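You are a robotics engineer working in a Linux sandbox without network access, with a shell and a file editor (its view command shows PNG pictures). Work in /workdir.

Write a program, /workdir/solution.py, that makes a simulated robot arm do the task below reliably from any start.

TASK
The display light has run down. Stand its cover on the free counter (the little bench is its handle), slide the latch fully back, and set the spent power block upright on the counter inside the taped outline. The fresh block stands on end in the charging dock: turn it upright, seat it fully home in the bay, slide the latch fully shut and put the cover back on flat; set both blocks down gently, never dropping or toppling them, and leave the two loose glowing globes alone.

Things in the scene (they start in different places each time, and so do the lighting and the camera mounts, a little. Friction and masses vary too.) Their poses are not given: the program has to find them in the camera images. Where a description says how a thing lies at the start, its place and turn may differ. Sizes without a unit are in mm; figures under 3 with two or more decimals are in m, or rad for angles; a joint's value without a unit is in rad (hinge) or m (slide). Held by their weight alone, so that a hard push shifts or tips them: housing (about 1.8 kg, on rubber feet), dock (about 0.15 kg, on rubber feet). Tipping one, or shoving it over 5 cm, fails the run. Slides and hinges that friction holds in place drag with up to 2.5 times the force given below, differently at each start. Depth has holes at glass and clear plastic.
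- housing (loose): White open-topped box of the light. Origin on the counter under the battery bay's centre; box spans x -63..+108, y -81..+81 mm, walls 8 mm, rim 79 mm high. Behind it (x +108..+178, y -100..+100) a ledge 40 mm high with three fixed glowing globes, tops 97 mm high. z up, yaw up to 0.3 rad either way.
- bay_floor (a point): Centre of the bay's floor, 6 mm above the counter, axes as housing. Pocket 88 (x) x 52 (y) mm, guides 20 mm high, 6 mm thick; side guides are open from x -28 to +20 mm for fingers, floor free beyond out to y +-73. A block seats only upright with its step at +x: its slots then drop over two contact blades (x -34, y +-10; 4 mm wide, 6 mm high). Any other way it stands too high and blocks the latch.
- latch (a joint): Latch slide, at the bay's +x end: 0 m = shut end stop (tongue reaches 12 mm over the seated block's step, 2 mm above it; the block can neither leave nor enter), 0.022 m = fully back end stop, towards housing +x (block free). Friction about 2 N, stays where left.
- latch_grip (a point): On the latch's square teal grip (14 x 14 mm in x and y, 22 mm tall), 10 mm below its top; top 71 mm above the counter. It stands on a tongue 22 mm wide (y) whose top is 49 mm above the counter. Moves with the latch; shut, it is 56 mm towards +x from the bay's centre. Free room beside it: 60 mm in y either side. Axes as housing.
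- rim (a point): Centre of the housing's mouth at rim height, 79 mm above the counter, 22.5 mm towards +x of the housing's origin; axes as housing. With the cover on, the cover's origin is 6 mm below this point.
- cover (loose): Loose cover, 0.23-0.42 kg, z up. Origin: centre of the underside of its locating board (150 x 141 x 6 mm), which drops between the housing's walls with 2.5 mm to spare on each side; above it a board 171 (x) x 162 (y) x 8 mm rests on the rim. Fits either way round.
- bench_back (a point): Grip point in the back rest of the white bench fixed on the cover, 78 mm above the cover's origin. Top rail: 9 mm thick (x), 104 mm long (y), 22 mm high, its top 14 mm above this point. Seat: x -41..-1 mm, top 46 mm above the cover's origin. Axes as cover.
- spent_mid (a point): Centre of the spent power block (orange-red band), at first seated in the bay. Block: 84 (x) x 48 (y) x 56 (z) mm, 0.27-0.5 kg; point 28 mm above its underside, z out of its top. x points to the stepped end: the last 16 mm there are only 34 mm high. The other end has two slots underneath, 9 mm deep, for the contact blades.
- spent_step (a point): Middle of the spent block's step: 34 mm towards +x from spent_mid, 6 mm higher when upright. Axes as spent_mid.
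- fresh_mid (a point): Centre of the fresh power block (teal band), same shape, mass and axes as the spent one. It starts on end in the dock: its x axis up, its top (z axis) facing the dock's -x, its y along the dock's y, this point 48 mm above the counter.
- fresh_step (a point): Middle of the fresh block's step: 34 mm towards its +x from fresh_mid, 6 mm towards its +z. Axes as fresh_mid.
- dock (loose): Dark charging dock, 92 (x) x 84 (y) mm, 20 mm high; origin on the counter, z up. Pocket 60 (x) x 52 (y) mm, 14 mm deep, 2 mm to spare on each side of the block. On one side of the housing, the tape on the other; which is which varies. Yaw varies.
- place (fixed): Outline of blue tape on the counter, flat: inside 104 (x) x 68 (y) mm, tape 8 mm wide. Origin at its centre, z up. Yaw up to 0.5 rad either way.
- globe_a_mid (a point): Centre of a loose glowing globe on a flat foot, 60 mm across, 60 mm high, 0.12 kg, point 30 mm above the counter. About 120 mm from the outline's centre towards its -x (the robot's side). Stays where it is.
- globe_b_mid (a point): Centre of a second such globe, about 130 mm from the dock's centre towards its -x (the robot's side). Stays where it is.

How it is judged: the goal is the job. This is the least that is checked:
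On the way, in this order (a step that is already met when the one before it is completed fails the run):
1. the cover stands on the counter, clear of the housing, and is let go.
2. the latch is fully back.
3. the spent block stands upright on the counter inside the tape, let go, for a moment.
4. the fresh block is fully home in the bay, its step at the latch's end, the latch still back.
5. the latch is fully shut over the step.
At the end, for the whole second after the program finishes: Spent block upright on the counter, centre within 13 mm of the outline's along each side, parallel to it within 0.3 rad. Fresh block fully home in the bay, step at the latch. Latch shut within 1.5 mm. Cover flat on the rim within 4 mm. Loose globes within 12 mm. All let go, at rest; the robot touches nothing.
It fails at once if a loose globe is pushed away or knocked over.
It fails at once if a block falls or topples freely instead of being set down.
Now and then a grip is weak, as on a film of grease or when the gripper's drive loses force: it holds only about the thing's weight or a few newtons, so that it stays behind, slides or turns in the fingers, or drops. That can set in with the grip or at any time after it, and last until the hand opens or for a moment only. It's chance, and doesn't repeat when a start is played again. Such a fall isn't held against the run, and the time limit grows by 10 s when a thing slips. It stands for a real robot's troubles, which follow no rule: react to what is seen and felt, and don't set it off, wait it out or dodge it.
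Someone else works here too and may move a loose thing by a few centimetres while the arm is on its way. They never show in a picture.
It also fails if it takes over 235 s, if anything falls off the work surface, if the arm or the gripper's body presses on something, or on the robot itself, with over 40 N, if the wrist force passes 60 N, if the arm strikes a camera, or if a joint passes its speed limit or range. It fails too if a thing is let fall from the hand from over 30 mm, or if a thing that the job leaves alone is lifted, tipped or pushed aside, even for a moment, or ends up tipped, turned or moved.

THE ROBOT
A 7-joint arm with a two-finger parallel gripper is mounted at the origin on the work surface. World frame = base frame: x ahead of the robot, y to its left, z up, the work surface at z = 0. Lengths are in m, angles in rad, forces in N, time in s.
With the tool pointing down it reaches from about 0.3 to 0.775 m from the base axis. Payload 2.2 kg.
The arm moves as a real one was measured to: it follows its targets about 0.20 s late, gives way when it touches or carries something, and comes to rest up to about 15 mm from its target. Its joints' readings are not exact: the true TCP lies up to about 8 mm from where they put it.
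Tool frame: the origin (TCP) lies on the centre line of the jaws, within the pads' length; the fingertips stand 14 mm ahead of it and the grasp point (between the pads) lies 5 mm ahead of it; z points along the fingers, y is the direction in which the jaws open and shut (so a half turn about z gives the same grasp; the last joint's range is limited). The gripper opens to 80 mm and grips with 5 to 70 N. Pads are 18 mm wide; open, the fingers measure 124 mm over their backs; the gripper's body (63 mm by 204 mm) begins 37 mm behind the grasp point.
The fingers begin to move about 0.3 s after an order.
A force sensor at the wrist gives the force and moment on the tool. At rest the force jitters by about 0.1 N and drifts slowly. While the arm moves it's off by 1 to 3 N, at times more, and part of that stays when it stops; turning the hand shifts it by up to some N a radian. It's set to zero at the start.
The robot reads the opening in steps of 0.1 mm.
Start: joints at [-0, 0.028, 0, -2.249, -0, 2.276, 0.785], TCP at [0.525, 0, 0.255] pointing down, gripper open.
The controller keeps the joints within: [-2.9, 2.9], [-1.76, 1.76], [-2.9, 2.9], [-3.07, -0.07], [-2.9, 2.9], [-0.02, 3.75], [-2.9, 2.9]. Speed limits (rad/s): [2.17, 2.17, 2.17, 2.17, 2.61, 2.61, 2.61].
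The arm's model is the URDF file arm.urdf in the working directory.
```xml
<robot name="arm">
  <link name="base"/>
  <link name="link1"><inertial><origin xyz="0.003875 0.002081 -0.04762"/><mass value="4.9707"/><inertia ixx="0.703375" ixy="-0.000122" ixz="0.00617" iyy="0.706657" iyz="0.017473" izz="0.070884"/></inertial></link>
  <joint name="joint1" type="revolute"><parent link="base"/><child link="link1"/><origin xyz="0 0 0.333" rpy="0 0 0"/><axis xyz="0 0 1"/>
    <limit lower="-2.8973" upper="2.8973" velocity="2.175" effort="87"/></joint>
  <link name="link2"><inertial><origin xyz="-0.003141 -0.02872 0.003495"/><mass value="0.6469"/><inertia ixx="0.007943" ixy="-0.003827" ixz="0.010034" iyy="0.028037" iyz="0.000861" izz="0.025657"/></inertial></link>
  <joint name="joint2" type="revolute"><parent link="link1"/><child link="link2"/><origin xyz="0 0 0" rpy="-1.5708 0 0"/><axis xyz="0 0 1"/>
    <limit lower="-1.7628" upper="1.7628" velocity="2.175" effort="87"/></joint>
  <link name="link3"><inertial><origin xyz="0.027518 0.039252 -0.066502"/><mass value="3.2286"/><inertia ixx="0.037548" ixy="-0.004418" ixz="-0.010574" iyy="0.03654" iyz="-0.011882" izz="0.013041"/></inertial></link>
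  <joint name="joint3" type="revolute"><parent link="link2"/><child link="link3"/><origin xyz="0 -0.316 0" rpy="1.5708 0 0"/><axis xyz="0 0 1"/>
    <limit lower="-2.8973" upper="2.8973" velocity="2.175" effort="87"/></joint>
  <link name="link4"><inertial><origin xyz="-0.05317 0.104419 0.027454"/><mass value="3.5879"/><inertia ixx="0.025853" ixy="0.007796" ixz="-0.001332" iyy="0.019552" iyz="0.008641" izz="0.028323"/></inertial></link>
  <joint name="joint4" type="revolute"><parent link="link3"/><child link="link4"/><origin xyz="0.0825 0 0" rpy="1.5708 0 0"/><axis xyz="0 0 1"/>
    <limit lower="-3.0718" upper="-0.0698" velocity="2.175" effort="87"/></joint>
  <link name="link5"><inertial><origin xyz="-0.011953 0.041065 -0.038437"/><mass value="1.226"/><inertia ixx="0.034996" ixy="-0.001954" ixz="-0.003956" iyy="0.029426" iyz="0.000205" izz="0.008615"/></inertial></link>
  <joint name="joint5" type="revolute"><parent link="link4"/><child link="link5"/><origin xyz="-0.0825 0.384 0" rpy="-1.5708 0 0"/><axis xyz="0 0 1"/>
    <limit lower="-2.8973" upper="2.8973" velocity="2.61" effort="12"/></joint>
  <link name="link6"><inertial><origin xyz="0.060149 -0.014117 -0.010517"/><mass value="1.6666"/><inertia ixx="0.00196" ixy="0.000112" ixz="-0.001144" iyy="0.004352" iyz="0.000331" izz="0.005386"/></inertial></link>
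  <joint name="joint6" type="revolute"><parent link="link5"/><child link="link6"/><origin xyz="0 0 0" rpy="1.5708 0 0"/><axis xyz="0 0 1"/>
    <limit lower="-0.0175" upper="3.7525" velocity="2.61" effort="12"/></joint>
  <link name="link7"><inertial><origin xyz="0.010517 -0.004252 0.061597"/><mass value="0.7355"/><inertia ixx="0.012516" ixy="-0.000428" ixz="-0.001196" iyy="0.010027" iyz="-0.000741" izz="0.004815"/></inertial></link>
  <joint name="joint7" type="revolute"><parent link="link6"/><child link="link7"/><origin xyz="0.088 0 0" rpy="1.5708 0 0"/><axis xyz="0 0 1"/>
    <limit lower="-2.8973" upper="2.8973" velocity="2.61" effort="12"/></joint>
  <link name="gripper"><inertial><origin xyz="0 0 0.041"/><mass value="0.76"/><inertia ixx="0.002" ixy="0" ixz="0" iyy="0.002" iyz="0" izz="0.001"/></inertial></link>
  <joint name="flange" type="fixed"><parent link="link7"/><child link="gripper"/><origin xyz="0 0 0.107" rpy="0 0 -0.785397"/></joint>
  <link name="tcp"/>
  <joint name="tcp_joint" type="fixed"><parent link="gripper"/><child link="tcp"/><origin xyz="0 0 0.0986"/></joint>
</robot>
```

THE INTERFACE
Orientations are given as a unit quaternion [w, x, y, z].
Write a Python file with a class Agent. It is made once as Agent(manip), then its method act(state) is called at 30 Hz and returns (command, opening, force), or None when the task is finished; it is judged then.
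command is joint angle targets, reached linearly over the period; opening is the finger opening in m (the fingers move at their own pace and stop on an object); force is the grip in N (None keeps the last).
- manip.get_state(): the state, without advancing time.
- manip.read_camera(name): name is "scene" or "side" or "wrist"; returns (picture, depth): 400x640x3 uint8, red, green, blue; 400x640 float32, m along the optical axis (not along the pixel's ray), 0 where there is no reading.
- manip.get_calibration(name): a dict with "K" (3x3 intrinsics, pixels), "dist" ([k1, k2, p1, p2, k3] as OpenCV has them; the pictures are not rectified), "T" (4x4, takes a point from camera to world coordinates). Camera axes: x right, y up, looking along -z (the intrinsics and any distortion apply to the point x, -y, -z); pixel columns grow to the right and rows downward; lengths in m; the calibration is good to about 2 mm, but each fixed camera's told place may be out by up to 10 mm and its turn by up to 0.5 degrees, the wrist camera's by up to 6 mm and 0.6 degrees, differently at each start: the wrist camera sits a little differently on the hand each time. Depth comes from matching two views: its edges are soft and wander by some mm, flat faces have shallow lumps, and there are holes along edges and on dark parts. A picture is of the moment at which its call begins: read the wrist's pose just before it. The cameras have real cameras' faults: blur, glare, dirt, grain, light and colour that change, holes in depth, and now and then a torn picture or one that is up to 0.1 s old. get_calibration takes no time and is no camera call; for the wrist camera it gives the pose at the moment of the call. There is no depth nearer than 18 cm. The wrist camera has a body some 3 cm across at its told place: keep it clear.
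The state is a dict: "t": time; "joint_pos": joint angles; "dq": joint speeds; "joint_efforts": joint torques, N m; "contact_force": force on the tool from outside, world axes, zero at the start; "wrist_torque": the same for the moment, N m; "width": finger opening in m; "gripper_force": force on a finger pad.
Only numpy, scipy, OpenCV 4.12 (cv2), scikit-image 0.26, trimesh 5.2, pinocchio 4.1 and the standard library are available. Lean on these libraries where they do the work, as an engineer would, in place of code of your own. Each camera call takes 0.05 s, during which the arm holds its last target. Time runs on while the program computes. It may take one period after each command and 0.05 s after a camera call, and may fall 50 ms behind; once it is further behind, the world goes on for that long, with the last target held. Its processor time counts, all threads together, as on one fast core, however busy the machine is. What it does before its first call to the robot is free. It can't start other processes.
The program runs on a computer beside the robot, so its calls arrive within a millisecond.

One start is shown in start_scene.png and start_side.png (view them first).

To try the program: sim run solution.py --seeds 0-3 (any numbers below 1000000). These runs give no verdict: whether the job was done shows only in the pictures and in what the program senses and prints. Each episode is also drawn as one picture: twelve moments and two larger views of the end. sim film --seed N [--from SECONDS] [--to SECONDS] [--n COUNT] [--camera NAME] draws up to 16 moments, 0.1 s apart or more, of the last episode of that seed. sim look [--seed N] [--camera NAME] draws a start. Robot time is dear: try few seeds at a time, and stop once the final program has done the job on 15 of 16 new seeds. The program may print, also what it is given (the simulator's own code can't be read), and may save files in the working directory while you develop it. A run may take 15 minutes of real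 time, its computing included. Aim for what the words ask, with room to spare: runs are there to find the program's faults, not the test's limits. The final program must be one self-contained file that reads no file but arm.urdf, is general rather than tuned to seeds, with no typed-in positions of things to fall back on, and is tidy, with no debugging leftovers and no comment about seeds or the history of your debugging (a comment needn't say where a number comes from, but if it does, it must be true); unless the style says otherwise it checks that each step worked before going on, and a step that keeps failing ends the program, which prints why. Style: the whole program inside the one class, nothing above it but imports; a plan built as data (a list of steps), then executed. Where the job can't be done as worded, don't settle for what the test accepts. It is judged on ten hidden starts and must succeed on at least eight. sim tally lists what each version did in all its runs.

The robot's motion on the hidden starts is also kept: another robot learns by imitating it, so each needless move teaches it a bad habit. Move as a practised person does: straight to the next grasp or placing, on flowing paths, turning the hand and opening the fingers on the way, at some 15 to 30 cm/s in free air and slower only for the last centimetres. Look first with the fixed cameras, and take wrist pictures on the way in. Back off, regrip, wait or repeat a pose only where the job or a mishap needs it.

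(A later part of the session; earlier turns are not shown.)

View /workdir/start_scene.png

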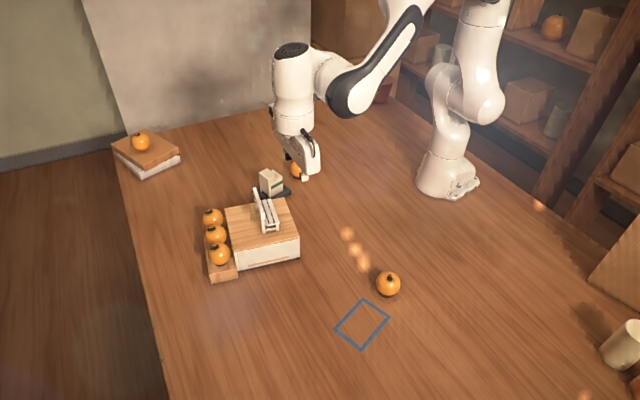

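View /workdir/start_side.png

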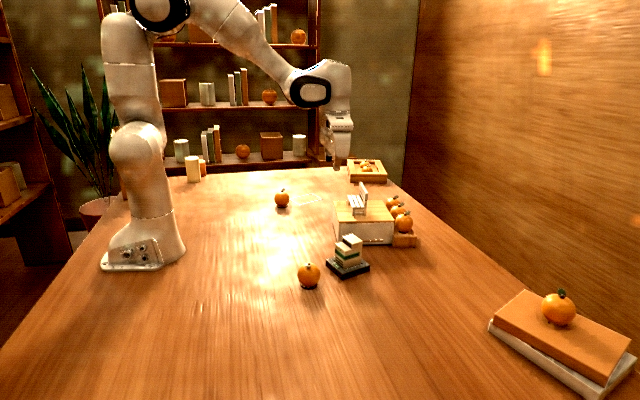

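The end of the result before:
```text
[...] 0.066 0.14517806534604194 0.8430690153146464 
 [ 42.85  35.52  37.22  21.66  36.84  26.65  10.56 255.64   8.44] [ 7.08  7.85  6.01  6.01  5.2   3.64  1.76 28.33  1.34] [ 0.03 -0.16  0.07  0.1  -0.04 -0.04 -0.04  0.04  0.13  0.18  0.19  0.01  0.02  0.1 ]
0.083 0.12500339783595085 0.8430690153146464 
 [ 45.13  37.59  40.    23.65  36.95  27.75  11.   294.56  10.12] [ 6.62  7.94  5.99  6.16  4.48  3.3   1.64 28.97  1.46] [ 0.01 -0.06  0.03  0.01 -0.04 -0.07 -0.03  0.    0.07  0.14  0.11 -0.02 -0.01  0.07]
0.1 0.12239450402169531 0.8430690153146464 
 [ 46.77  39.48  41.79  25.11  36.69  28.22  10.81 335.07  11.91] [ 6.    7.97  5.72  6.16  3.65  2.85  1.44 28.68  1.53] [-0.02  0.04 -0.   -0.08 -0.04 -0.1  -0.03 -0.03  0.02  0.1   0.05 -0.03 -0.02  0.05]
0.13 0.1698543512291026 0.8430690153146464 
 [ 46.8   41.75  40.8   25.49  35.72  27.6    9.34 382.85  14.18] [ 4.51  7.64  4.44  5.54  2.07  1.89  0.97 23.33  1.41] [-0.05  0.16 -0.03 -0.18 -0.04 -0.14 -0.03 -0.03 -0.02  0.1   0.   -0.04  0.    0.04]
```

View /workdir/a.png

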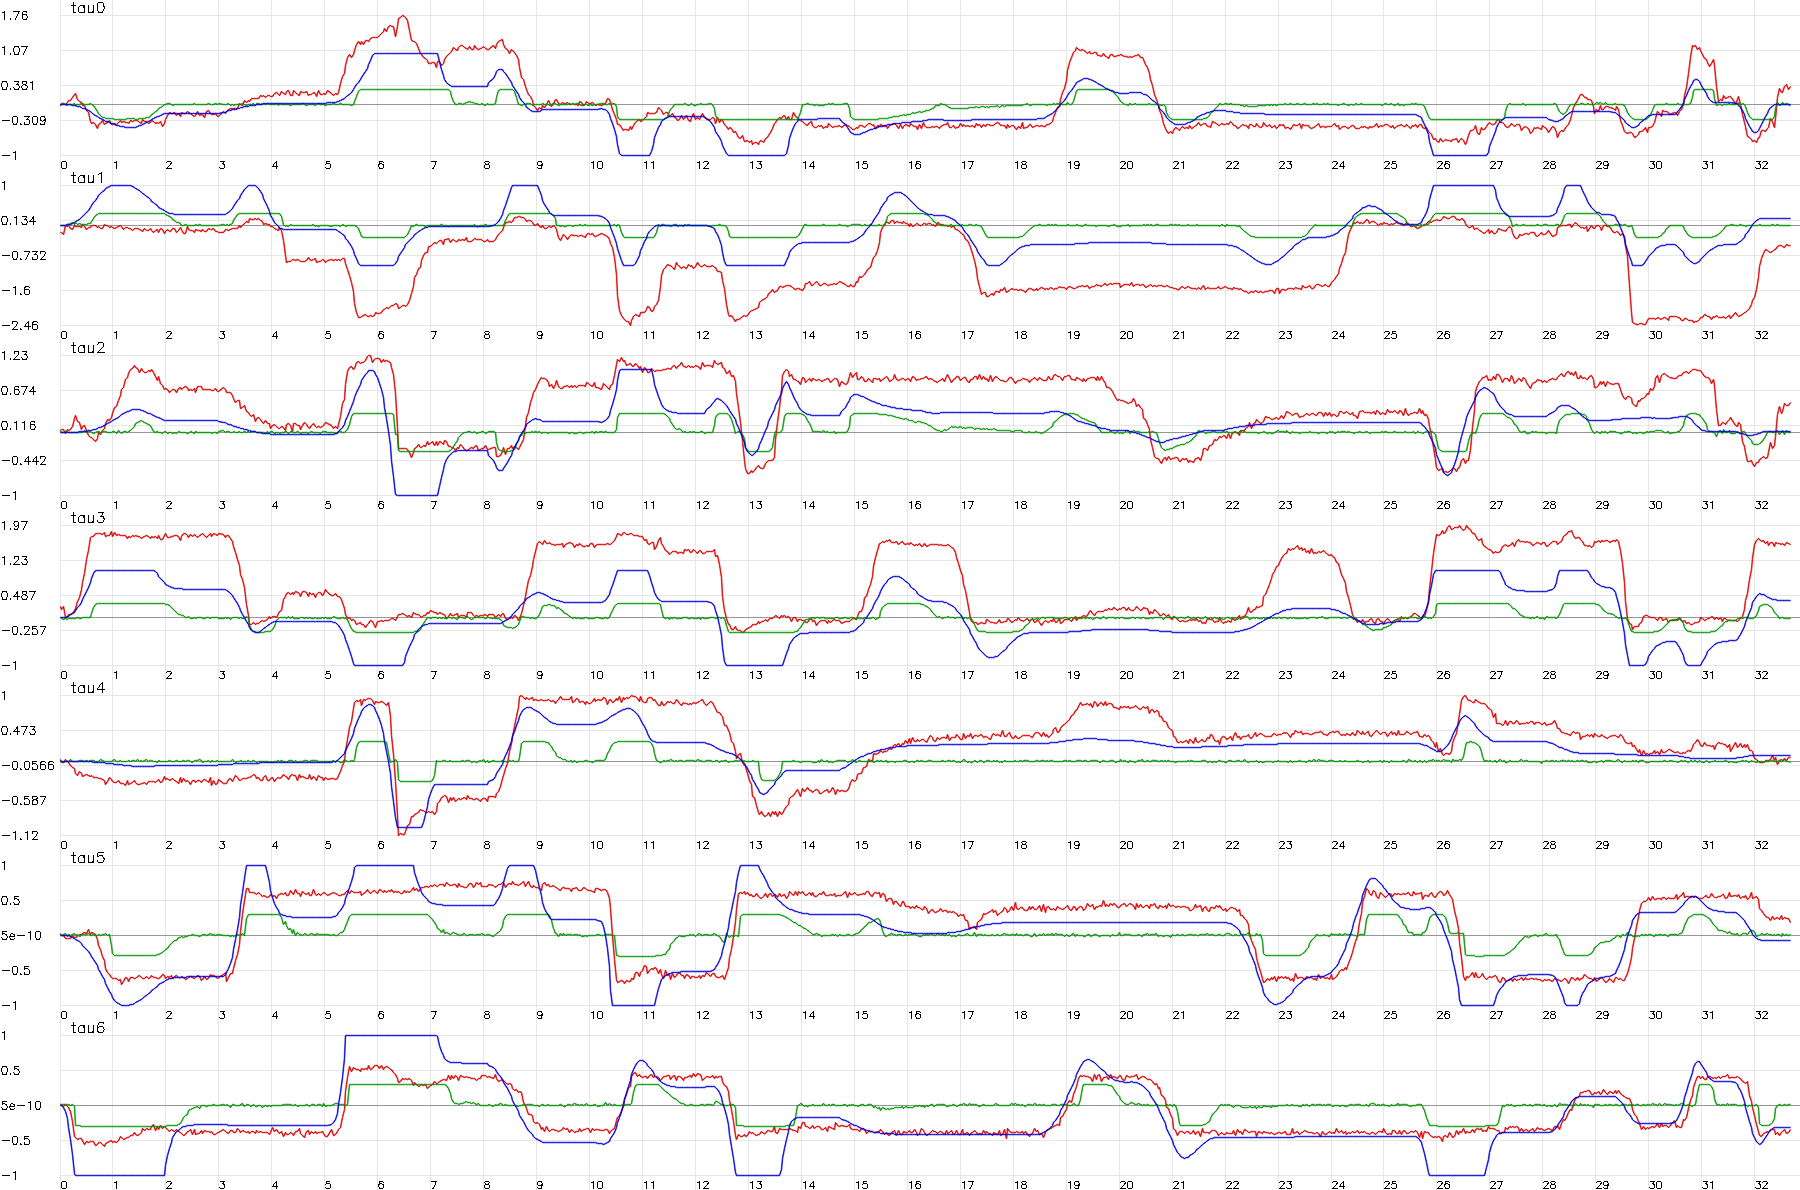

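```bash
cd /workdir; cat > sur.py <<'E'
import numpy as np,pinocchio as pin
M=pin.buildModelFromUrdf('arm.urdf');D=M.createData();f=M.getFrameId('tcp')
class Arm:
    def __init__(s,q,delay=.03,arm=.1,kx=400,fs=1,ks=1):
        s.q=q.copy();s.v=np.zeros(7);s.h=1/180;s.buf=[q.copy()]*(int(round(delay/s.h))+1);s.c=q.copy();s.arm=arm;s.kx=kx;s.t=0;s.lam=np.zeros(7);s.F=np.zeros(3);s.ks=ks
        s.fr=np.array([.7,.9,.7,.85,.85,.6,.4])*fs;s.b=np.array([.3,-.95,.25,.75,0,0,0])
    def step(s,c,n=6):
        c0=s.c;s.c=c.copy();J=pin.computeFrameJacobian(M,D,s.q,f,pin.LOCAL_WORLD_ALIGNED)
        K=s.ks*(np.diag([40,30,50,25,35,25,10])+J.T@np.diag([s.kx]*3+[15]*3)@J);B=np.diag([4,6,5,5,3,2,1])+J.T@np.diag([37]*3+[2]*3)@J
        H=pin.crba(M,D,s.q)+np.eye(7)*s.arm;W=np.linalg.inv(H+s.h*B)
        for i in range(n):
            s.buf.append(c0+(c-c0)*(i+1)/n);u=s.buf.pop(0)
            v=W@(H@s.v+s.h*(K@(u-s.q)-s.b+J[:3].T@s.F+s.lam))
            for _ in range(3):
                for j in range(7):
                    l=min(max(s.lam[j]-v[j]/W[j,j]/s.h,-s.fr[j]),s.fr[j]);v=v+W[j]*(s.h*(l-s.lam[j]));s.lam[j]=l
            s.v=v;s.q=s.q+v*s.h;s.t+=s.h
if __name__=='__main__':
    import pickle
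    np.set_printoptions(precision=2,suppress=True)
    log,pics=pickle.load(open('data/dyn.pkl','rb'))
    for kw in (dict(delay=0),dict(delay=.015),dict(),dict(delay=.05),dict(delay=.07),dict(arm=.3),dict(arm=.03),dict(kx=750),dict(kx=300)):
        a=Arm(log[0][0]['joint_pos'],**kw);E=[]
        for s,c in log:
            if s['t']-a.t>.03:a.step(a.c,9)
            E.append(a.q-s['joint_pos']);a.step(c)
        print(kw,np.sqrt(np.mean(np.square(E),0))*1e3)
    import cv2
    for st,cal,im,dep in pics:
        v,u=np.mgrid[:400,:640];K=cal['K'];P=(np.dstack([(u-K[0,2])/K[0,0],-(v-K[1,2])/K[0,0],-np.ones_like(u)])*dep[...,None])[dep>0]@cal['T'][:3,:3].T+cal['T'][:3,3]
        pin.framesForwardKinematics(M,D,st['joint_pos']);p=D.oMf[f].translation
        Q=P[abs(P[:,2])<.012];A=np.c_[Q[:,:2]-p[:2],np.ones(len(Q))];k=slice(None)
        for th in (.004,.002,.002):c=np.linalg.lstsq(A[k],Q[k,2],rcond=None)[0];k=abs(Q[:,2]-A@c)<th
        print(p,c*1e3,k.sum())
E
python sur.py
```

```text
{'delay': 0} [15.31 12.84  8.55 14.58  6.04 12.28 34.97]
{'delay': 0.015} [12.48 10.56  7.22 11.63  5.56 10.19 27.81]
{} [10.61  9.08  6.35  9.69  5.26  8.9  23.07]
{'delay': 0.05} [ 6.9   6.31  4.68  5.93  4.75  6.77 13.85]
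{'delay': 0.07} [3.43 4.26 3.26 3.   4.39 5.81 6.36]
{'arm': 0.3} [10.82  9.09  6.42  9.93  9.8  11.99 28.55]
{'arm': 0.03} [10.66  9.22  6.4   9.91  4.37  8.59 22.96]
{'kx': 750} [13.63 16.24  6.47 16.64  5.53 11.23 25.35]
{'kx': 300} [ 9.    6.87  7.17  6.75  5.73  8.38 21.85]
[ 0.58 -0.02  0.27] [ 10.06 -16.37   3.65] 113563
[ 0.58 -0.02  0.2 ] [ 10.44 -15.1    3.73] 62822
[0.49 0.28 0.19] [12.75 -4.37  3.58] 205989
[0.49 0.28 0.13] [12.05 -4.03  3.59] 193709
[0.5  0.28 0.2 ] [13.21 -2.12  3.68] 200587
[0.4 0.  0.2] [ 8.92 -4.45  3.15] 240922
[ 0.56 -0.27  0.18] [  2.86 -14.44   3.88] 225101
[ 0.58 -0.27  0.18] [  2.77 -15.15   3.95] 224416
[ 0.56 -0.27  0.17] [  2.79 -14.23   3.87] 225202
[ 0.56 -0.24  0.17] [  3.96 -13.83   3.86] 206592
[ 0.55 -0.27  0.18] [  3.21 -14.2    3.87] 221710
```

```bash
cd /workdir; cat > ctl.py <<'E'
import numpy as np,pinocchio as pin,pickle,sur
from sur import *
np.set_printoptions(precision=2,suppress=True,linewidth=200)
log,pics=pickle.load(open('data/dyn.pkl','rb'))
for kw in (dict(delay=.078),dict(delay=.089),dict(delay=.1),dict(delay=.083,arm=.03)):
    a=Arm(log[0][0]['joint_pos'],**kw);E=[]
    for s,c in log:
        if s['t']-a.t>.03:a.step(a.c,9)
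        E.append(a.q-s['joint_pos']);a.step(c)
    print(kw,np.sqrt(np.mean(np.square(E),0))*1e3)
R=np.array([c for _,c in log]);dt=1/30
def fk(q): pin.framesForwardKinematics(M,D,q);return D.oMf[f].copy()
def run(kp,ki,fc,lam,v0,kd=0,**kw):
    a=Arm(R[0],delay=kw.pop('delay',.085),arm=.05,**kw);I=np.zeros(7);H=[R[0]]*6;E=[];V=[];rest=[]
    for r in R:
        H=H[1:]+[r];v=(H[-1]-H[-3])/2/dt;ac=(H[-1]-2*H[-2]+H[-3])/dt**2
        m=(H[-5]+H[-6])/2;e=m-a.q;ev=(H[-5]-H[-6])/dt-a.v
        J=pin.computeFrameJacobian(M,D,r,f,pin.LOCAL_WORLD_ALIGNED)
        K=np.diag([40,30,50,25,35,25,10])+J.T@np.diag([400]*3+[15]*3)@J;B=np.diag([4,6,5,5,3,2,1])+J.T@np.diag([37]*3+[2]*3)@J
        tau=B@v+(pin.crba(M,D,r)+.05*np.eye(7))@ac+np.array([.3,-.95,.25,.75,0,0,0])+fc*np.array([.7,.9,.7,.85,.85,.6,.4])*np.tanh((v+lam*e)/v0)
        I+=ki*dt*np.clip(e,-.01,.01);A,B_=fk(m),fk(a.q);E.append(np.r_[np.linalg.norm(A.translation-B_.translation),np.linalg.norm(pin.log3(A.rotation.T@B_.rotation))]);rest.append(abs(H[-1]-H[0]).max()<1e-5);V.append(np.linalg.norm(J[:3]@a.v))
        a.step(H[-2]+np.linalg.solve(K,tau)+kp*e+kd*ev+I)
    E=np.array(E)*1e3;rest=np.array(rest);return np.r_[E.mean(0),E.max(0),E[rest].mean(0),np.mean(np.array(V)[rest])*1e3]
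for p in ((0,0,0,0,.01),(0,0,.9,0,.01),(.5,2,.9,0,.01),(.5,2,.8,2,.015),(.8,3,.8,1,.01,.05),(1,4,.8,1,.01,.08),(1,3,.9,0,.005,.08),(1.5,5,.8,0,.01,.12),(.6,2,.8,1,.01,.06)):
    print(p,run(*p),run(*p,fs=1.3,delay=.06),run(*p,fs=.7,delay=.11))
E
python ctl.py
```

```text
{'delay': 0.078} [2.71 4.   2.98 2.75 4.33 5.85 5.67]
{'delay': 0.089} [1.99 3.95 2.61 3.28 4.25 6.24 7.15]
{'delay': 0.1} [ 2.81  4.53  2.55  4.7   4.22  7.   10.84]
{'delay': 0.083, 'arm': 0.03} [1.89 3.73 2.8  2.63 3.26 5.07 3.07]
(0, 0, 0, 0, 0.01) [ 4.66 17.76  8.17 27.83  4.48 18.99  0.4 ] [ 5.51 22.24  8.56 36.34  5.75 24.66  0.4 ] [ 4.37 15.43 15.27 59.25  3.14 13.34  0.46]
(0, 0, 0.9, 0, 0.01) [0.59 3.7  1.35 8.52 0.53 3.41 0.03] [ 2.04 10.14  6.85 31.42  2.01  9.15  0.01] [ 1.61  5.68 10.06 44.9   0.99  3.39  0.11]
(0.5, 2, 0.9, 0, 0.01) [ 0.59  2.8   2.34 13.6   0.47  2.2   0.12] [ 1.88  7.41  5.1  18.73  1.91  8.31  1.1 ] [ 1.72  5.65  7.31 24.49  1.87  6.17  2.98]
(0.5, 2, 0.8, 2, 0.015) [ 0.84  3.57  2.67 14.72  0.66  2.93  0.38] [ 1.78  6.66  5.05 18.54  1.64  5.94  2.31] [ 1.39  4.12  6.81 25.66  1.19  3.53  3.47]
(0.8, 3, 0.8, 1, 0.01, 0.05) [ 0.56  2.68  2.15 12.21  0.36  2.23  0.15] [ 1.37  5.34  4.01 16.06  1.22  4.87  1.74] [ 1.18  3.3   5.36 18.43  1.02  3.07  3.38]
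(1, 4, 0.8, 1, 0.01, 0.08) [ 0.54  2.35  2.88 11.15  0.32  2.    0.33] [ 1.16  4.71  3.61 14.24  0.96  4.14  1.7 ] [ 1.07  3.02  5.14 15.51  0.85  2.71  4.21]
(1, 3, 0.9, 0, 0.005, 0.08) [0.45 1.9  2.89 7.74 0.31 1.59 0.16] [ 1.19  5.17  3.4  14.93  1.13  5.78  0.54] [ 1.24  4.22  4.99 18.47  1.17  4.39  3.53]
(1.5, 5, 0.8, 0, 0.01, 0.12) [4.92e+02 1.55e+03 1.57e+03 3.14e+03 4.62e+02 1.39e+03 2.85e+25] [ 1.    4.24  4.28 16.06  0.79  3.67  2.16] [5.99e+02 1.81e+03 1.47e+03 3.13e+03 5.85e+02 1.86e+03 4.26e+26]
(0.6, 2, 0.8, 1, 0.01, 0.06) [ 0.63  3.26  2.04 11.11  0.47  2.71  0.11] [ 1.62  6.4   4.37 16.01  1.6   6.22  1.38] [ 1.26  3.73  5.68 22.75  1.31  3.45  2.05]
```

```bash
cd /workdir; cat > solution.py <<'E'
from collections import deque
from itertools import combinations, product

import cv2
import numpy as np
import pinocchio as pin
from scipy import ndimage
from scipy.interpolate import make_interp_spline
from scipy.linalg import eigh
from scipy.spatial import ConvexHull, cKDTree
from scipy.spatial.transform import Rotation


class Agent:
    """Changes the power block of the display light.

    The fixed cameras find the things roughly, from depth. The wrist camera refines their poses
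    on the way in, by matching the edges of box models. Poses are 4x4 matrices in the world
    frame, in metres; "hand" is the tool frame moved to the grasp point. Methods that take
    robot time are generators that yield once per control period.
    """

    class Mishap(Exception):
        """The current step went wrong and has to be tried again."""

    class LatchAstray(Mishap):
        """The latch, seen as the hand leaves it, is not where the previous step put it."""

    # Boxes in mm: x0, x1, y0, y1, z0, z1, corner radius. Only sharp boxes have edges to match.
    BLOCK = [(-42, 26, -24, 24, -28, 28, 0), (26, 42, -24, 24, -28, 6, 0)]
    GLOBE = [(-30, 30, -30, 30, 0, 60, 30), (-4, 4, -4, 4, 58, 70, 1)]
    SHAPES = {
        "housing": [(-63, -55, -81, 81, 0, 79, 0), (100, 108, -81, 81, 0, 79, 0),
                    (-55, 100, -81, -73, 0, 79, 0), (-55, 100, 73, 81, 0, 79, 0),
                    (-62, 107, -80, 80, 0, 6, 1), (108, 178, -100, 100, 0, 40, 1),
                    (113, 173, -96, -36, 37, 97, 30), (113, 173, -30, 30, 37, 97, 30),
                    (113, 173, 36, 96, 37, 97, 30)],
        "latch": [(49, 63, -7, 7, 49, 71, 0), (30, 70, -11, 11, 42, 49, 0)],
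        "cover": [(-75, 75, -70.5, 70.5, 0, 6, 1), (-85.5, 85.5, -81, 81, 6, 14, 0),
                  (-4.5, 4.5, -52, 52, 70, 92, 0), (-41, -1, -48, 48, 41, 46, 1),
                  (-4, 4, -48, 48, 14, 68, 1)],
        "dock": [(-46, 46, -42, 42, 0, 20, 1)],
        "tape": [(-60, -52, -42, 42, 0, 0.4, 0), (52, 60, -42, 42, 0, 0.4, 0),
                 (-52, 52, -42, -34, 0, 0.4, 0), (-52, 52, 34, 42, 0, 0.4, 0)],
        "spent": BLOCK, "fresh": BLOCK, "globe_a": GLOBE, "globe_b": GLOBE,
    }
    BLOCK_HALF = np.array([0.042, 0.024, 0.028])
    SEATS = {("cover", "housing"): (0.0225, 0, 0.073), ("spent", "housing"): (0, 0, 0.034),
             ("fresh", "housing"): (0, 0, 0.034), ("spent", "tape"): (0, 0, 0.028)}
    LATCH_BACK, LATCH_SHUT = 0.022, 0.0
    PICK_LEAN, PLACE_LEAN = 0.25, 0.80  # lean of the hand before and after tipping a block

    # Approximate model of the arm's impedance control, used as feed-forward.
    JOINT_STIFFNESS = np.diag([40, 30, 50, 25, 35, 25, 10])
    JOINT_DAMPING = np.diag([4, 6, 5, 5, 3, 2, 1])
    TOOL_STIFFNESS = np.diag([400, 400, 400, 15, 15, 15])
    TOOL_DAMPING = np.diag([37, 37, 37, 2, 2, 2])
    FRICTION = np.array([0.56, 0.72, 0.56, 0.68, 0.68, 0.48, 0.32])
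    TORQUE_BIAS = np.array([0.3, -0.95, 0.25, 0.75, 0, 0, 0])
    PERIOD, LAG = 1 / 30, 0.117

    FAST, NEAR, SLOW, TURN_RATE = 0.26, 0.12, 0.03, 1.3
    DOWN = np.diag([1.0, -1, -1, 1])
    CELL, MAP_CORNER, MAP_SIZE = 0.005, np.array([-0.1, -0.9]), (220, 360)
    FIXED_CAMERAS = ("scene", "side")
    TRIES = 5

    def __init__(self, manip):
        cv2.setNumThreads(1)
        self.manip = manip
        self.model = pin.buildModelFromUrdf("arm.urdf")
        self.tool = self.model.getFrameId("tcp")
        frame = self.model.frames[self.tool]
        frame.placement = frame.placement * pin.SE3(self.pose(z=0.005))
        self.data = self.model.createData()

        self.boxes = {name: np.array(boxes) / 1000 for name, boxes in self.SHAPES.items()}
        self.skins = {name: self.skin(boxes, 0.004) for name, boxes in self.boxes.items()}
        self.edges = {name: self.sharp_edges(boxes) for name, boxes in self.boxes.items()}
        self.hand_points = self.skin(self.hand_boxes(0.07), 0.012)[0]

        self.at = {}  # believed pose of each thing
        self.rests_on = {"cover": "housing", "latch": "housing", "spent": "housing",
                         "fresh": "dock"}
        self.held, self.grip, self.held_width = None, None, 0.0  # grip: pose in the hand
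        self.latch_to_check, self.latch_doubts = None, 0
        self.cameras, self.rays = {}, {}
        self.joint_offset = np.zeros(7)

        self.opening, self.squeeze = 0.08, 20.0
        self.integral, self.payload = np.zeros(7), 0.0
        self.touching = self.picture_next = False
        self.forces = deque(maxlen=12)
        self.state = self.program = None

    # ------------------------------------------------------------------ the plan

    def plan(self):
        return [
            ("find the things", self.find_things, ()),
            ("stand the cover on the counter", self.park_cover, ()),
            ("slide the latch back", self.slide_latch, (self.LATCH_BACK,)),
            ("set the spent block in the outline", self.transfer, ("spent", "tape")),
            ("seat the fresh block in the bay", self.transfer, ("fresh", "housing")),
            ("slide the latch shut", self.slide_latch, (self.LATCH_SHUT,)),
            ("put the cover back", self.transfer, ("cover", "housing")),
            ("withdraw", self.withdraw, (0.06,)),
        ]

    def execute(self, steps):
        failures = [0] * len(steps)
        index, upset = 0, False
        while index < len(steps):
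            label, action, arguments = steps[index]
            try:
                if upset and index > 0:
                    yield from self.recover()
                yield from action(*arguments)
                index, upset = index + 1, False
            except self.Mishap as mishap:
                failures[index] += 1
                if failures[index] == self.TRIES:
                    print(f"Giving up: could not {label}: {mishap}.")
                    return
                print(f"{self.state['t']:.1f} s, {label}: {mishap}; trying again.")
                upset = True
                if isinstance(mishap, self.LatchAstray):
                    index -= 1

    def act(self, state):
        self.state = state
        self.forces.append(np.r_[state["contact_force"], state["wrist_torque"]])
        if self.program is None:
            self.hold_here()
            self.program = self.execute(self.plan())
        if self.held:
            self.at[self.held] = self.hand() @ self.grip
        try:
            next(self.program)
        except StopIteration:
            return None
        return self.joint_command(), self.opening, self.squeeze

    # ------------------------------------------------------------------ the steps

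    def find_things(self):
        yield
        self.calibrate_wrist()
        for camera in self.FIXED_CAMERAS:
            self.calibrate_fixed(camera)
        shots = {camera: self.manip.read_camera(camera) for camera in self.FIXED_CAMERAS}
        for camera, (_, depth) in shots.items():
            self.level_fixed(camera, depth)
        clouds = [self.cloud(camera, self.cameras[camera], depth)
                  for camera, (_, depth) in shots.items()]
        points = np.vstack([cloud for _, cloud in clouds])

        self.at = {"housing": self.pose(), "latch": self.pose(), "dock": self.pose(),
                   "fresh": self.pose(z=0.048, pitch=-np.pi / 2)}
        for name in ("cover", "spent"):
            self.at[name] = self.seat(name, "housing")
        for name, low, high, size in (("housing", 0.078, 0.096, 0.15), ("dock", 0.066, 0.1, 0.05)):
            loose = self.unexplained(points, [] if name == "housing" else self.group("housing"))
            x, y = self.densest(loose[(loose[:, 2] > low) & (loose[:, 2] < high)], size)
            starts = [self.pose(x, y, yaw=yaw) for yaw in (-0.25, 0.25)]
            found, share = self.fit_depth(name, starts, clouds, self.group("housing"))
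            if share < 0.6:
                raise self.Mishap(f"the {name} is not to be seen")
            self.relocate(name, found)
        self.at["tape"] = self.find_tape(shots)
        for name, beside, distance in (("globe_a", "tape", 0.12), ("globe_b", "dock", 0.13)):
            self.at[name] = self.at[beside] @ self.pose(-distance)
            self.at[name] = self.fit_depth(name, [self.at[name]], clouds, self.at)[0]
        clutter = self.raster(self.unexplained(points, self.at, 0.03))
        self.clutter = clutter * (ndimage.uniform_filter(1.0 * (clutter > 0.015), 5) > 0.3)
        self.hold_here()

    def park_cover(self):
        if self.rests_on.get("cover") == "counter" and self.stands_free("cover"):
            return
        yield from self.pick("cover", self.cover_grasp())
        spot = self.free_spot("cover", self.levelled("cover"), (0,))
        yield from self.put_down(lambda: spot)
        yield from self.release("counter")

    def slide_latch(self, position):
        self.latch_to_check = None
        grasp = self.pose(0.056, 0, 0.0625) @ self.DOWN
        yield from self.reach("latch", grasp, 0.066)
        yield from self.close(0.014, 40)
        self.register_fixed()
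        start, axis = self.hand(), self.at["housing"][:3, 0]
        sign = 1 if position == self.LATCH_BACK else -1
        travel = abs(position - self.latch_position())
        calm = self.wrench(6)[:3]

        def stopped():
            return sign * (calm - self.wrench(2)[:3]) @ axis > 8

        beyond = self.pose(*(sign * axis * (travel + 0.016))) @ start
        felt = yield from self.move([(beyond, 0.04)], until=stopped)
        went = sign * (self.hand() - start)[:3, 3] @ axis
        self.hold_here()
        self.at["latch"] = self.at["housing"] @ self.pose(
            position - sign * np.clip(travel - went, 0, travel))
        yield from self.open(0.066, 0.03)
        if not felt or went < travel - 0.003:
            raise self.Mishap("the latch did not reach its end stop")
        self.at["latch"] = self.at["housing"] @ self.pose(position)
        self.latch_to_check, self.latch_doubts = position, 0

    def transfer(self, name, base):
        """Bring a thing to its seat on another, first turning it upright if it is a block."""
        if self.is_seated(name, base):
            self.rests_on[name] = base
            return
        if name == "cover":
            grasp = self.cover_grasp()
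        else:
            yield from self.make_upright(name, base)
            grasp = self.top_grasp()
        yield from self.pick(name, grasp)
        yield from self.put_down(lambda: self.seat(name, base), base)
        yield from self.release(base)
        if not self.is_seated(name, base):
            del self.rests_on[name]
            raise self.Mishap(f"it does not sit right on the {base}")

    def withdraw(self, height):
        yield from self.move([(self.pose(z=height) @ self.target, 0.18)])
        yield from self.wait(self.LAG)

    def recover(self):
        """Empty the hand, and find again whatever has slipped."""
        self.hold_here()
        yield from self.wait(0.2)
        if self.held and not self.grip_lost():
            yield from self.set_aside()
        if self.held:
            self.held = None
        yield from self.open(0.066, 0.06)
        lost = [name for name in ("cover", "spent", "fresh") if name not in self.rests_on]
        for name in lost:
            yield from self.search(name)
        if not lost:
            yield from self.withdraw(max(0.15 - self.target[2, 3], 0.01))
            self.survey(["housing", "dock", "cover", "spent", "fresh"])

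    # ------------------------------------------------------------------ handling things

    def seat(self, name, base):
        return self.at[base] @ self.pose(*self.SEATS[name, base])

    def is_seated(self, name, base):
        error = np.linalg.inv(self.seat(name, base)) @ self.at[name]
        play = 0.008 if base == "tape" else 0.0045
        return (np.abs(error[:2, 3]).max() < play and abs(error[2, 3]) < 0.003
                and error[2, 2] > np.cos(0.03) and abs(error[1, 0]) < 0.15)

    def latch_position(self):
        return (np.linalg.inv(self.at["housing"]) @ self.at["latch"])[0, 3]

    def top_grasp(self, yaw=0.0):
        """Grasp of an upright block above its centre of mass, the hand clear of the rim."""
        return self.pose(-0.003, 0, 0.016, yaw) @ self.DOWN

    def cover_grasp(self):
        return self.easiest("cover", [self.pose(0, 0, 0.079, yaw) @ self.DOWN
                                      for yaw in (np.pi / 2, -np.pi / 2)])

    def easiest(self, name, grasps):
        """The first of the grasps that the arm can take."""
        for grasp in grasps:
            if self.reachable(self.at[name] @ grasp):
                return grasp
        raise self.Mishap(f"no grasp of the {name} is within reach")

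    def levelled(self, name):
        """The pose of a thing if it stood on the counter on the face that is now lowest."""
        pose = self.at[name].copy()
        up = np.array([0, 0, 1.0]) if name == "cover" else self.up_axis(pose)
        pose[:3, :3] = self.turn_onto(pose[:3, :3] @ up, [0, 0, 1]) @ pose[:3, :3]
        pose[2, 3] = 0 if name == "cover" else np.abs(up) @ self.BLOCK_HALF
        return pose

    def make_upright(self, name, base):
        """Tip a block by quarter turns, and swing it round if need be, until it can be carried."""
        for _ in range(5):
            up = self.up_axis(self.at[name])
            if up[2] < 1:
                yield from self.tip(name, up, self.at[base])
            elif not self.reachable(self.at[name] @ self.top_grasp()):
                yield from self.pick(name, self.easiest(name, [self.top_grasp(np.pi)]))
                spot = self.free_spot(name, self.levelled(name), (-1.5, 1.5), self.at[base])
                yield from self.put_down(lambda: spot)
                yield from self.release("counter")
            else:
                return
        raise self.Mishap("the block will not stand upright")

    def tip(self, name, up, onward):
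        """Give a block a quarter turn: most in the air, the rest about its edge on the counter."""
        new_up = np.array([0, 0, 1.0] if up[0] else [1.0, 0, 0])
        frame = np.eye(4)
        frame[:3, :3] = np.c_[-new_up, np.cross(new_up, up), up]
        frame[:3, 3] = (up + new_up) * [0.014, 0.006, 0.010]
        grasps = [frame @ self.pose(pitch=-lean) @ self.pose(yaw=yaw) @ self.DOWN
                  for lean, yaw in product((self.PICK_LEAN, 0), (0, np.pi))]
        yield from self.pick(name, self.easiest(name, grasps))

        axis = np.cross(new_up, up)
        flat = self.levelled(name) @ self.screw(np.r_[0, 0, 0, axis * np.pi / 2])
        flat[2, 3] = new_up @ self.BLOCK_HALF
        edge = self.pose(*(-(up + new_up) * self.BLOCK_HALF))

        def raised(angle):
            return edge @ self.screw(np.r_[0, 0, 0, -axis * angle]) @ np.linalg.inv(edge)

        def remaining():
            wrist = -self.grip[:3, 2]
            return max(np.arctan2(wrist @ up, wrist @ new_up) - self.PLACE_LEAN, 0)

        def hand_at(share):
            hand = raised(remaining()) @ self.grip
            hand[:3, 3] = (raised(share * remaining()) @ self.grip)[:3, 3]
            return hand

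        spot = self.free_spot(name, flat, (0, -0.4, 0.4, -0.8, 0.8, -1.5, 1.5), onward, hand_at(0))
        yield from self.lower(lambda: spot @ hand_at(1))
        self.squeeze = 8
        yield from self.wait(0.2)
        arc = [(self.pose(z=-0.004) @ spot @ hand_at(share), 0.06) for share in (0.75, 0.5, 0.25, 0)]
        self.grip, self.held = np.linalg.inv(hand_at(0)), None
        yield from self.move(arc + [(self.pose(z=-0.005) @ arc[-1][0], self.SLOW)])
        yield from self.wait(self.LAG)
        self.held = name
        yield from self.release("counter")

    def pick(self, name, grasp):
        width = 0.009 if name == "cover" else 2 * np.abs(grasp[:3, 1]) @ self.BLOCK_HALF
        yield from self.reach(name, grasp, 0.045 if name == "cover" else width + 0.02)
        yield from self.close(width, 60)
        if self.calibrating:
            self.calibrating = False
            self.register_fixed()
        grip = np.linalg.inv(self.hand()) @ self.at[name]
        grip[:3, :3] = self.turn_onto(grip[:3, :3] @ grasp[:3, 1], [0, 1, 0]) @ grip[:3, :3]
        grip[1, 3] = 0
        self.held, self.grip, self.held_width = name, grip, self.state["width"]
        self.rests_on.pop(name, None)
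        self.see_grip(self.wrist_view())

    def reach(self, name, grasp, opening):
        """Bring the open hand to a grasp, straight if the way is clear and else from above."""
        def goal():
            return self.at[name] @ grasp

        self.opening = opening
        inside = np.linalg.inv(goal()) @ self.target
        sideways = abs(inside[1, 3]) + 0.05 * np.arccos(min(inside[1, 1], 1))
        if sideways < 0.008 and abs(inside[0, 3]) < 0.1 and abs(inside[2, 3]) < 0.02:
            yield from self.open(opening, opening - 0.025)
            yield from self.move([(goal(), self.NEAR)], goal, name)
        else:
            stops = self.route(goal(), 0.045)
            yield from self.move(stops + [(goal(), 0.07)], goal, name, gate=len(stops))

    def close(self, width, force):
        self.opening, self.squeeze = 0.0, force
        yield from self.wait(0.35)
        widths = deque(maxlen=4)
        for _ in range(60):
            widths.append(self.state["width"])
            self.touching = widths[-1] < width + 0.006
            if len(widths) == 4 and np.ptp(widths) < 0.0003 and self.touching:
                break
            yield
        self.hold_here()
        if abs(self.state["width"] - width) > 0.004:
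            raise self.Mishap("the fingers missed their grip")

    def open(self, opening, enough):
        self.opening, self.squeeze = opening, 20
        for _ in range(45):
            if self.state["width"] > enough:
                return
            yield

    def release(self, support):
        name, self.held = self.held, None
        self.at[name] = self.hand() @ self.grip
        self.at[name] = self.levelled(name)
        if support != "counter":
            self.at[name][2, 3] = self.seat(name, support)[2, 3]
        self.hold_here()
        yield from self.open(max(self.held_width + 0.02, 0.066), self.held_width + 0.01)
        if self.see(name, self.wrist_view()) or self.see(name, self.wrist_view()):
            self.rests_on[name] = support
        else:
            raise self.Mishap(f"the {name} is not where it was let go")

    def lower(self, goal, base=None):
        """Carry the held thing to above a goal for the hand, and go down until it touches."""
        stops = self.route(goal(), 0.03)
        gap = 0.02 if self.held == "fresh" and base == "housing" else 0.004
        stops.append((self.pose(z=gap + 0.016) @ goal(), self.NEAR))
        gate = len(stops)
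        stops.append((self.pose(z=-0.025) @ goal(), self.SLOW))
        return (yield from self.feel_down(stops, goal, base, gate))

    def feel_down(self, stops, goal, base, gate):
        """Move until the held thing bears on something, and return the wrench that this adds."""
        calm = []

        def landed():
            if not calm:
                calm.append(self.wrench(8))
            push = self.wrench(2)[2] - calm[0][2]
            self.touching = push > 2
            return push > 5

        if not (yield from self.move(stops, goal, base, gate, landed)):
            raise self.Mishap("nothing was felt under it")
        self.hold_here(0.003)
        yield from self.wait(0.13)
        return self.wrench(4) - calm[0]

    def put_down(self, place, base=None):
        """Set the held thing on a place; if it catches on an edge, step away from that edge."""
        nudge = np.zeros(3)

        def goal():
            return self.pose(*nudge) @ place() @ np.linalg.inv(self.grip)

        wrench = yield from self.lower(goal, base)
        for _ in range(8):
            height = (self.hand() - goal())[2, 3]
            if height < (0.0028 if base == "housing" else 0.008):
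                return
            if base != "housing":
                break
            lever = np.array([-wrench[4], wrench[3], 0])
            nudge -= 0.002 * lever / np.linalg.norm(lever)
            stops = [(self.pose(z=height + 0.007) @ goal(), self.SLOW),
                     (self.pose(z=height + 0.004) @ goal(), 0.01),
                     (self.pose(z=-0.025) @ goal(), self.SLOW)]
            wrench = yield from self.feel_down(stops, goal, base, 2)
        raise self.Mishap("it stands too high")

    def set_aside(self):
        """Stand the held thing on the free counter, to be gripped afresh."""
        name = self.held
        self.see_grip(self.wrist_view())
        spot = self.free_spot(name, self.levelled(name), (0, -0.5, 0.5))
        yield from self.put_down(lambda: spot)
        yield from self.release("counter")

    def grip_lost(self):
        return self.state["width"] < self.held_width - 0.005

    def search(self, name):
        """Find a thing that left the fingers, however it lies now."""
        yield from self.withdraw(max(0.25 - self.target[2, 3], 0.01))
        raise self.Mishap("lost")

    # ------------------------------------------------------------------ room to move

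    def cells(self, points):
        index = np.rint((points[..., :2] - self.MAP_CORNER) / self.CELL).astype(int)
        index = np.clip(index, 0, np.array(self.MAP_SIZE) - 1)
        return index[..., 0], index[..., 1]

    def raster(self, points):
        heights = np.zeros(self.MAP_SIZE)
        np.maximum.at(heights, self.cells(points), points[:, 2])
        return heights

    def obstacle_map(self, margin, without):
        """Heights of all that stands on the counter but one thing, widened by a margin."""
        points = [self.apply(pose, self.skins[name][0])
                  for name, pose in self.at.items() if name != without]
        size = 2 * round(margin / self.CELL) + 1
        return cv2.dilate(np.maximum(self.raster(np.vstack(points)), self.clutter),
                          cv2.getStructuringElement(cv2.MORPH_ELLIPSE, (size, size)))

    def stands_free(self, name):
        points = self.apply(self.at[name], self.skins[name][0])
        return not self.obstacle_map(0.015, name)[self.cells(points)].any()

    def route(self, goal, hover):
        """Stops of the lowest arch that clears everything and ends above the goal."""
        heights = self.obstacle_map(0.02, self.held)
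        body = self.hand_points
        if self.held:
            body = np.vstack([body, self.apply(self.grip, self.skins[self.held][0][::3])])
        shares = np.linspace(0, 1, 21)
        line = np.linspace(self.to_vector(self.target), self.to_vector(goal), len(shares))
        lowest = np.zeros(len(shares))
        for i, vector in enumerate(line):
            points = self.apply(self.to_pose(vector), body)
            lowest[i] = vector[2] + (heights[self.cells(points)] - points[:, 2]).max() + 0.02
        lowest[0] = max(lowest[0], line[0, 2])
        lowest[-1] = max(lowest[-1], line[-1, 2] + hover)
        outline = np.r_[np.c_[shares, lowest], [[0, -1], [1, -1]]]
        corners = np.sort(ConvexHull(outline).vertices)[:-2]
        line[:, 2] = lowest
        return [(self.to_pose(line[i]), self.FAST if i else 0.17) for i in corners]

    def free_spot(self, name, flat, turns, onward=None, grasp=None):
        """The handiest pose on the bare counter with room for a thing and the hand that holds it."""
        grasp = np.linalg.inv(self.grip) if grasp is None else grasp
        heights = self.obstacle_map(0.03, name)
        spots = np.mgrid[0.15:0.7:0.015, -0.55:0.55:0.015].reshape(2, -1).T
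        radius = np.linalg.norm(spots, axis=1)
        room = ndimage.distance_transform_edt(heights == 0)[self.cells(spots)] * self.CELL
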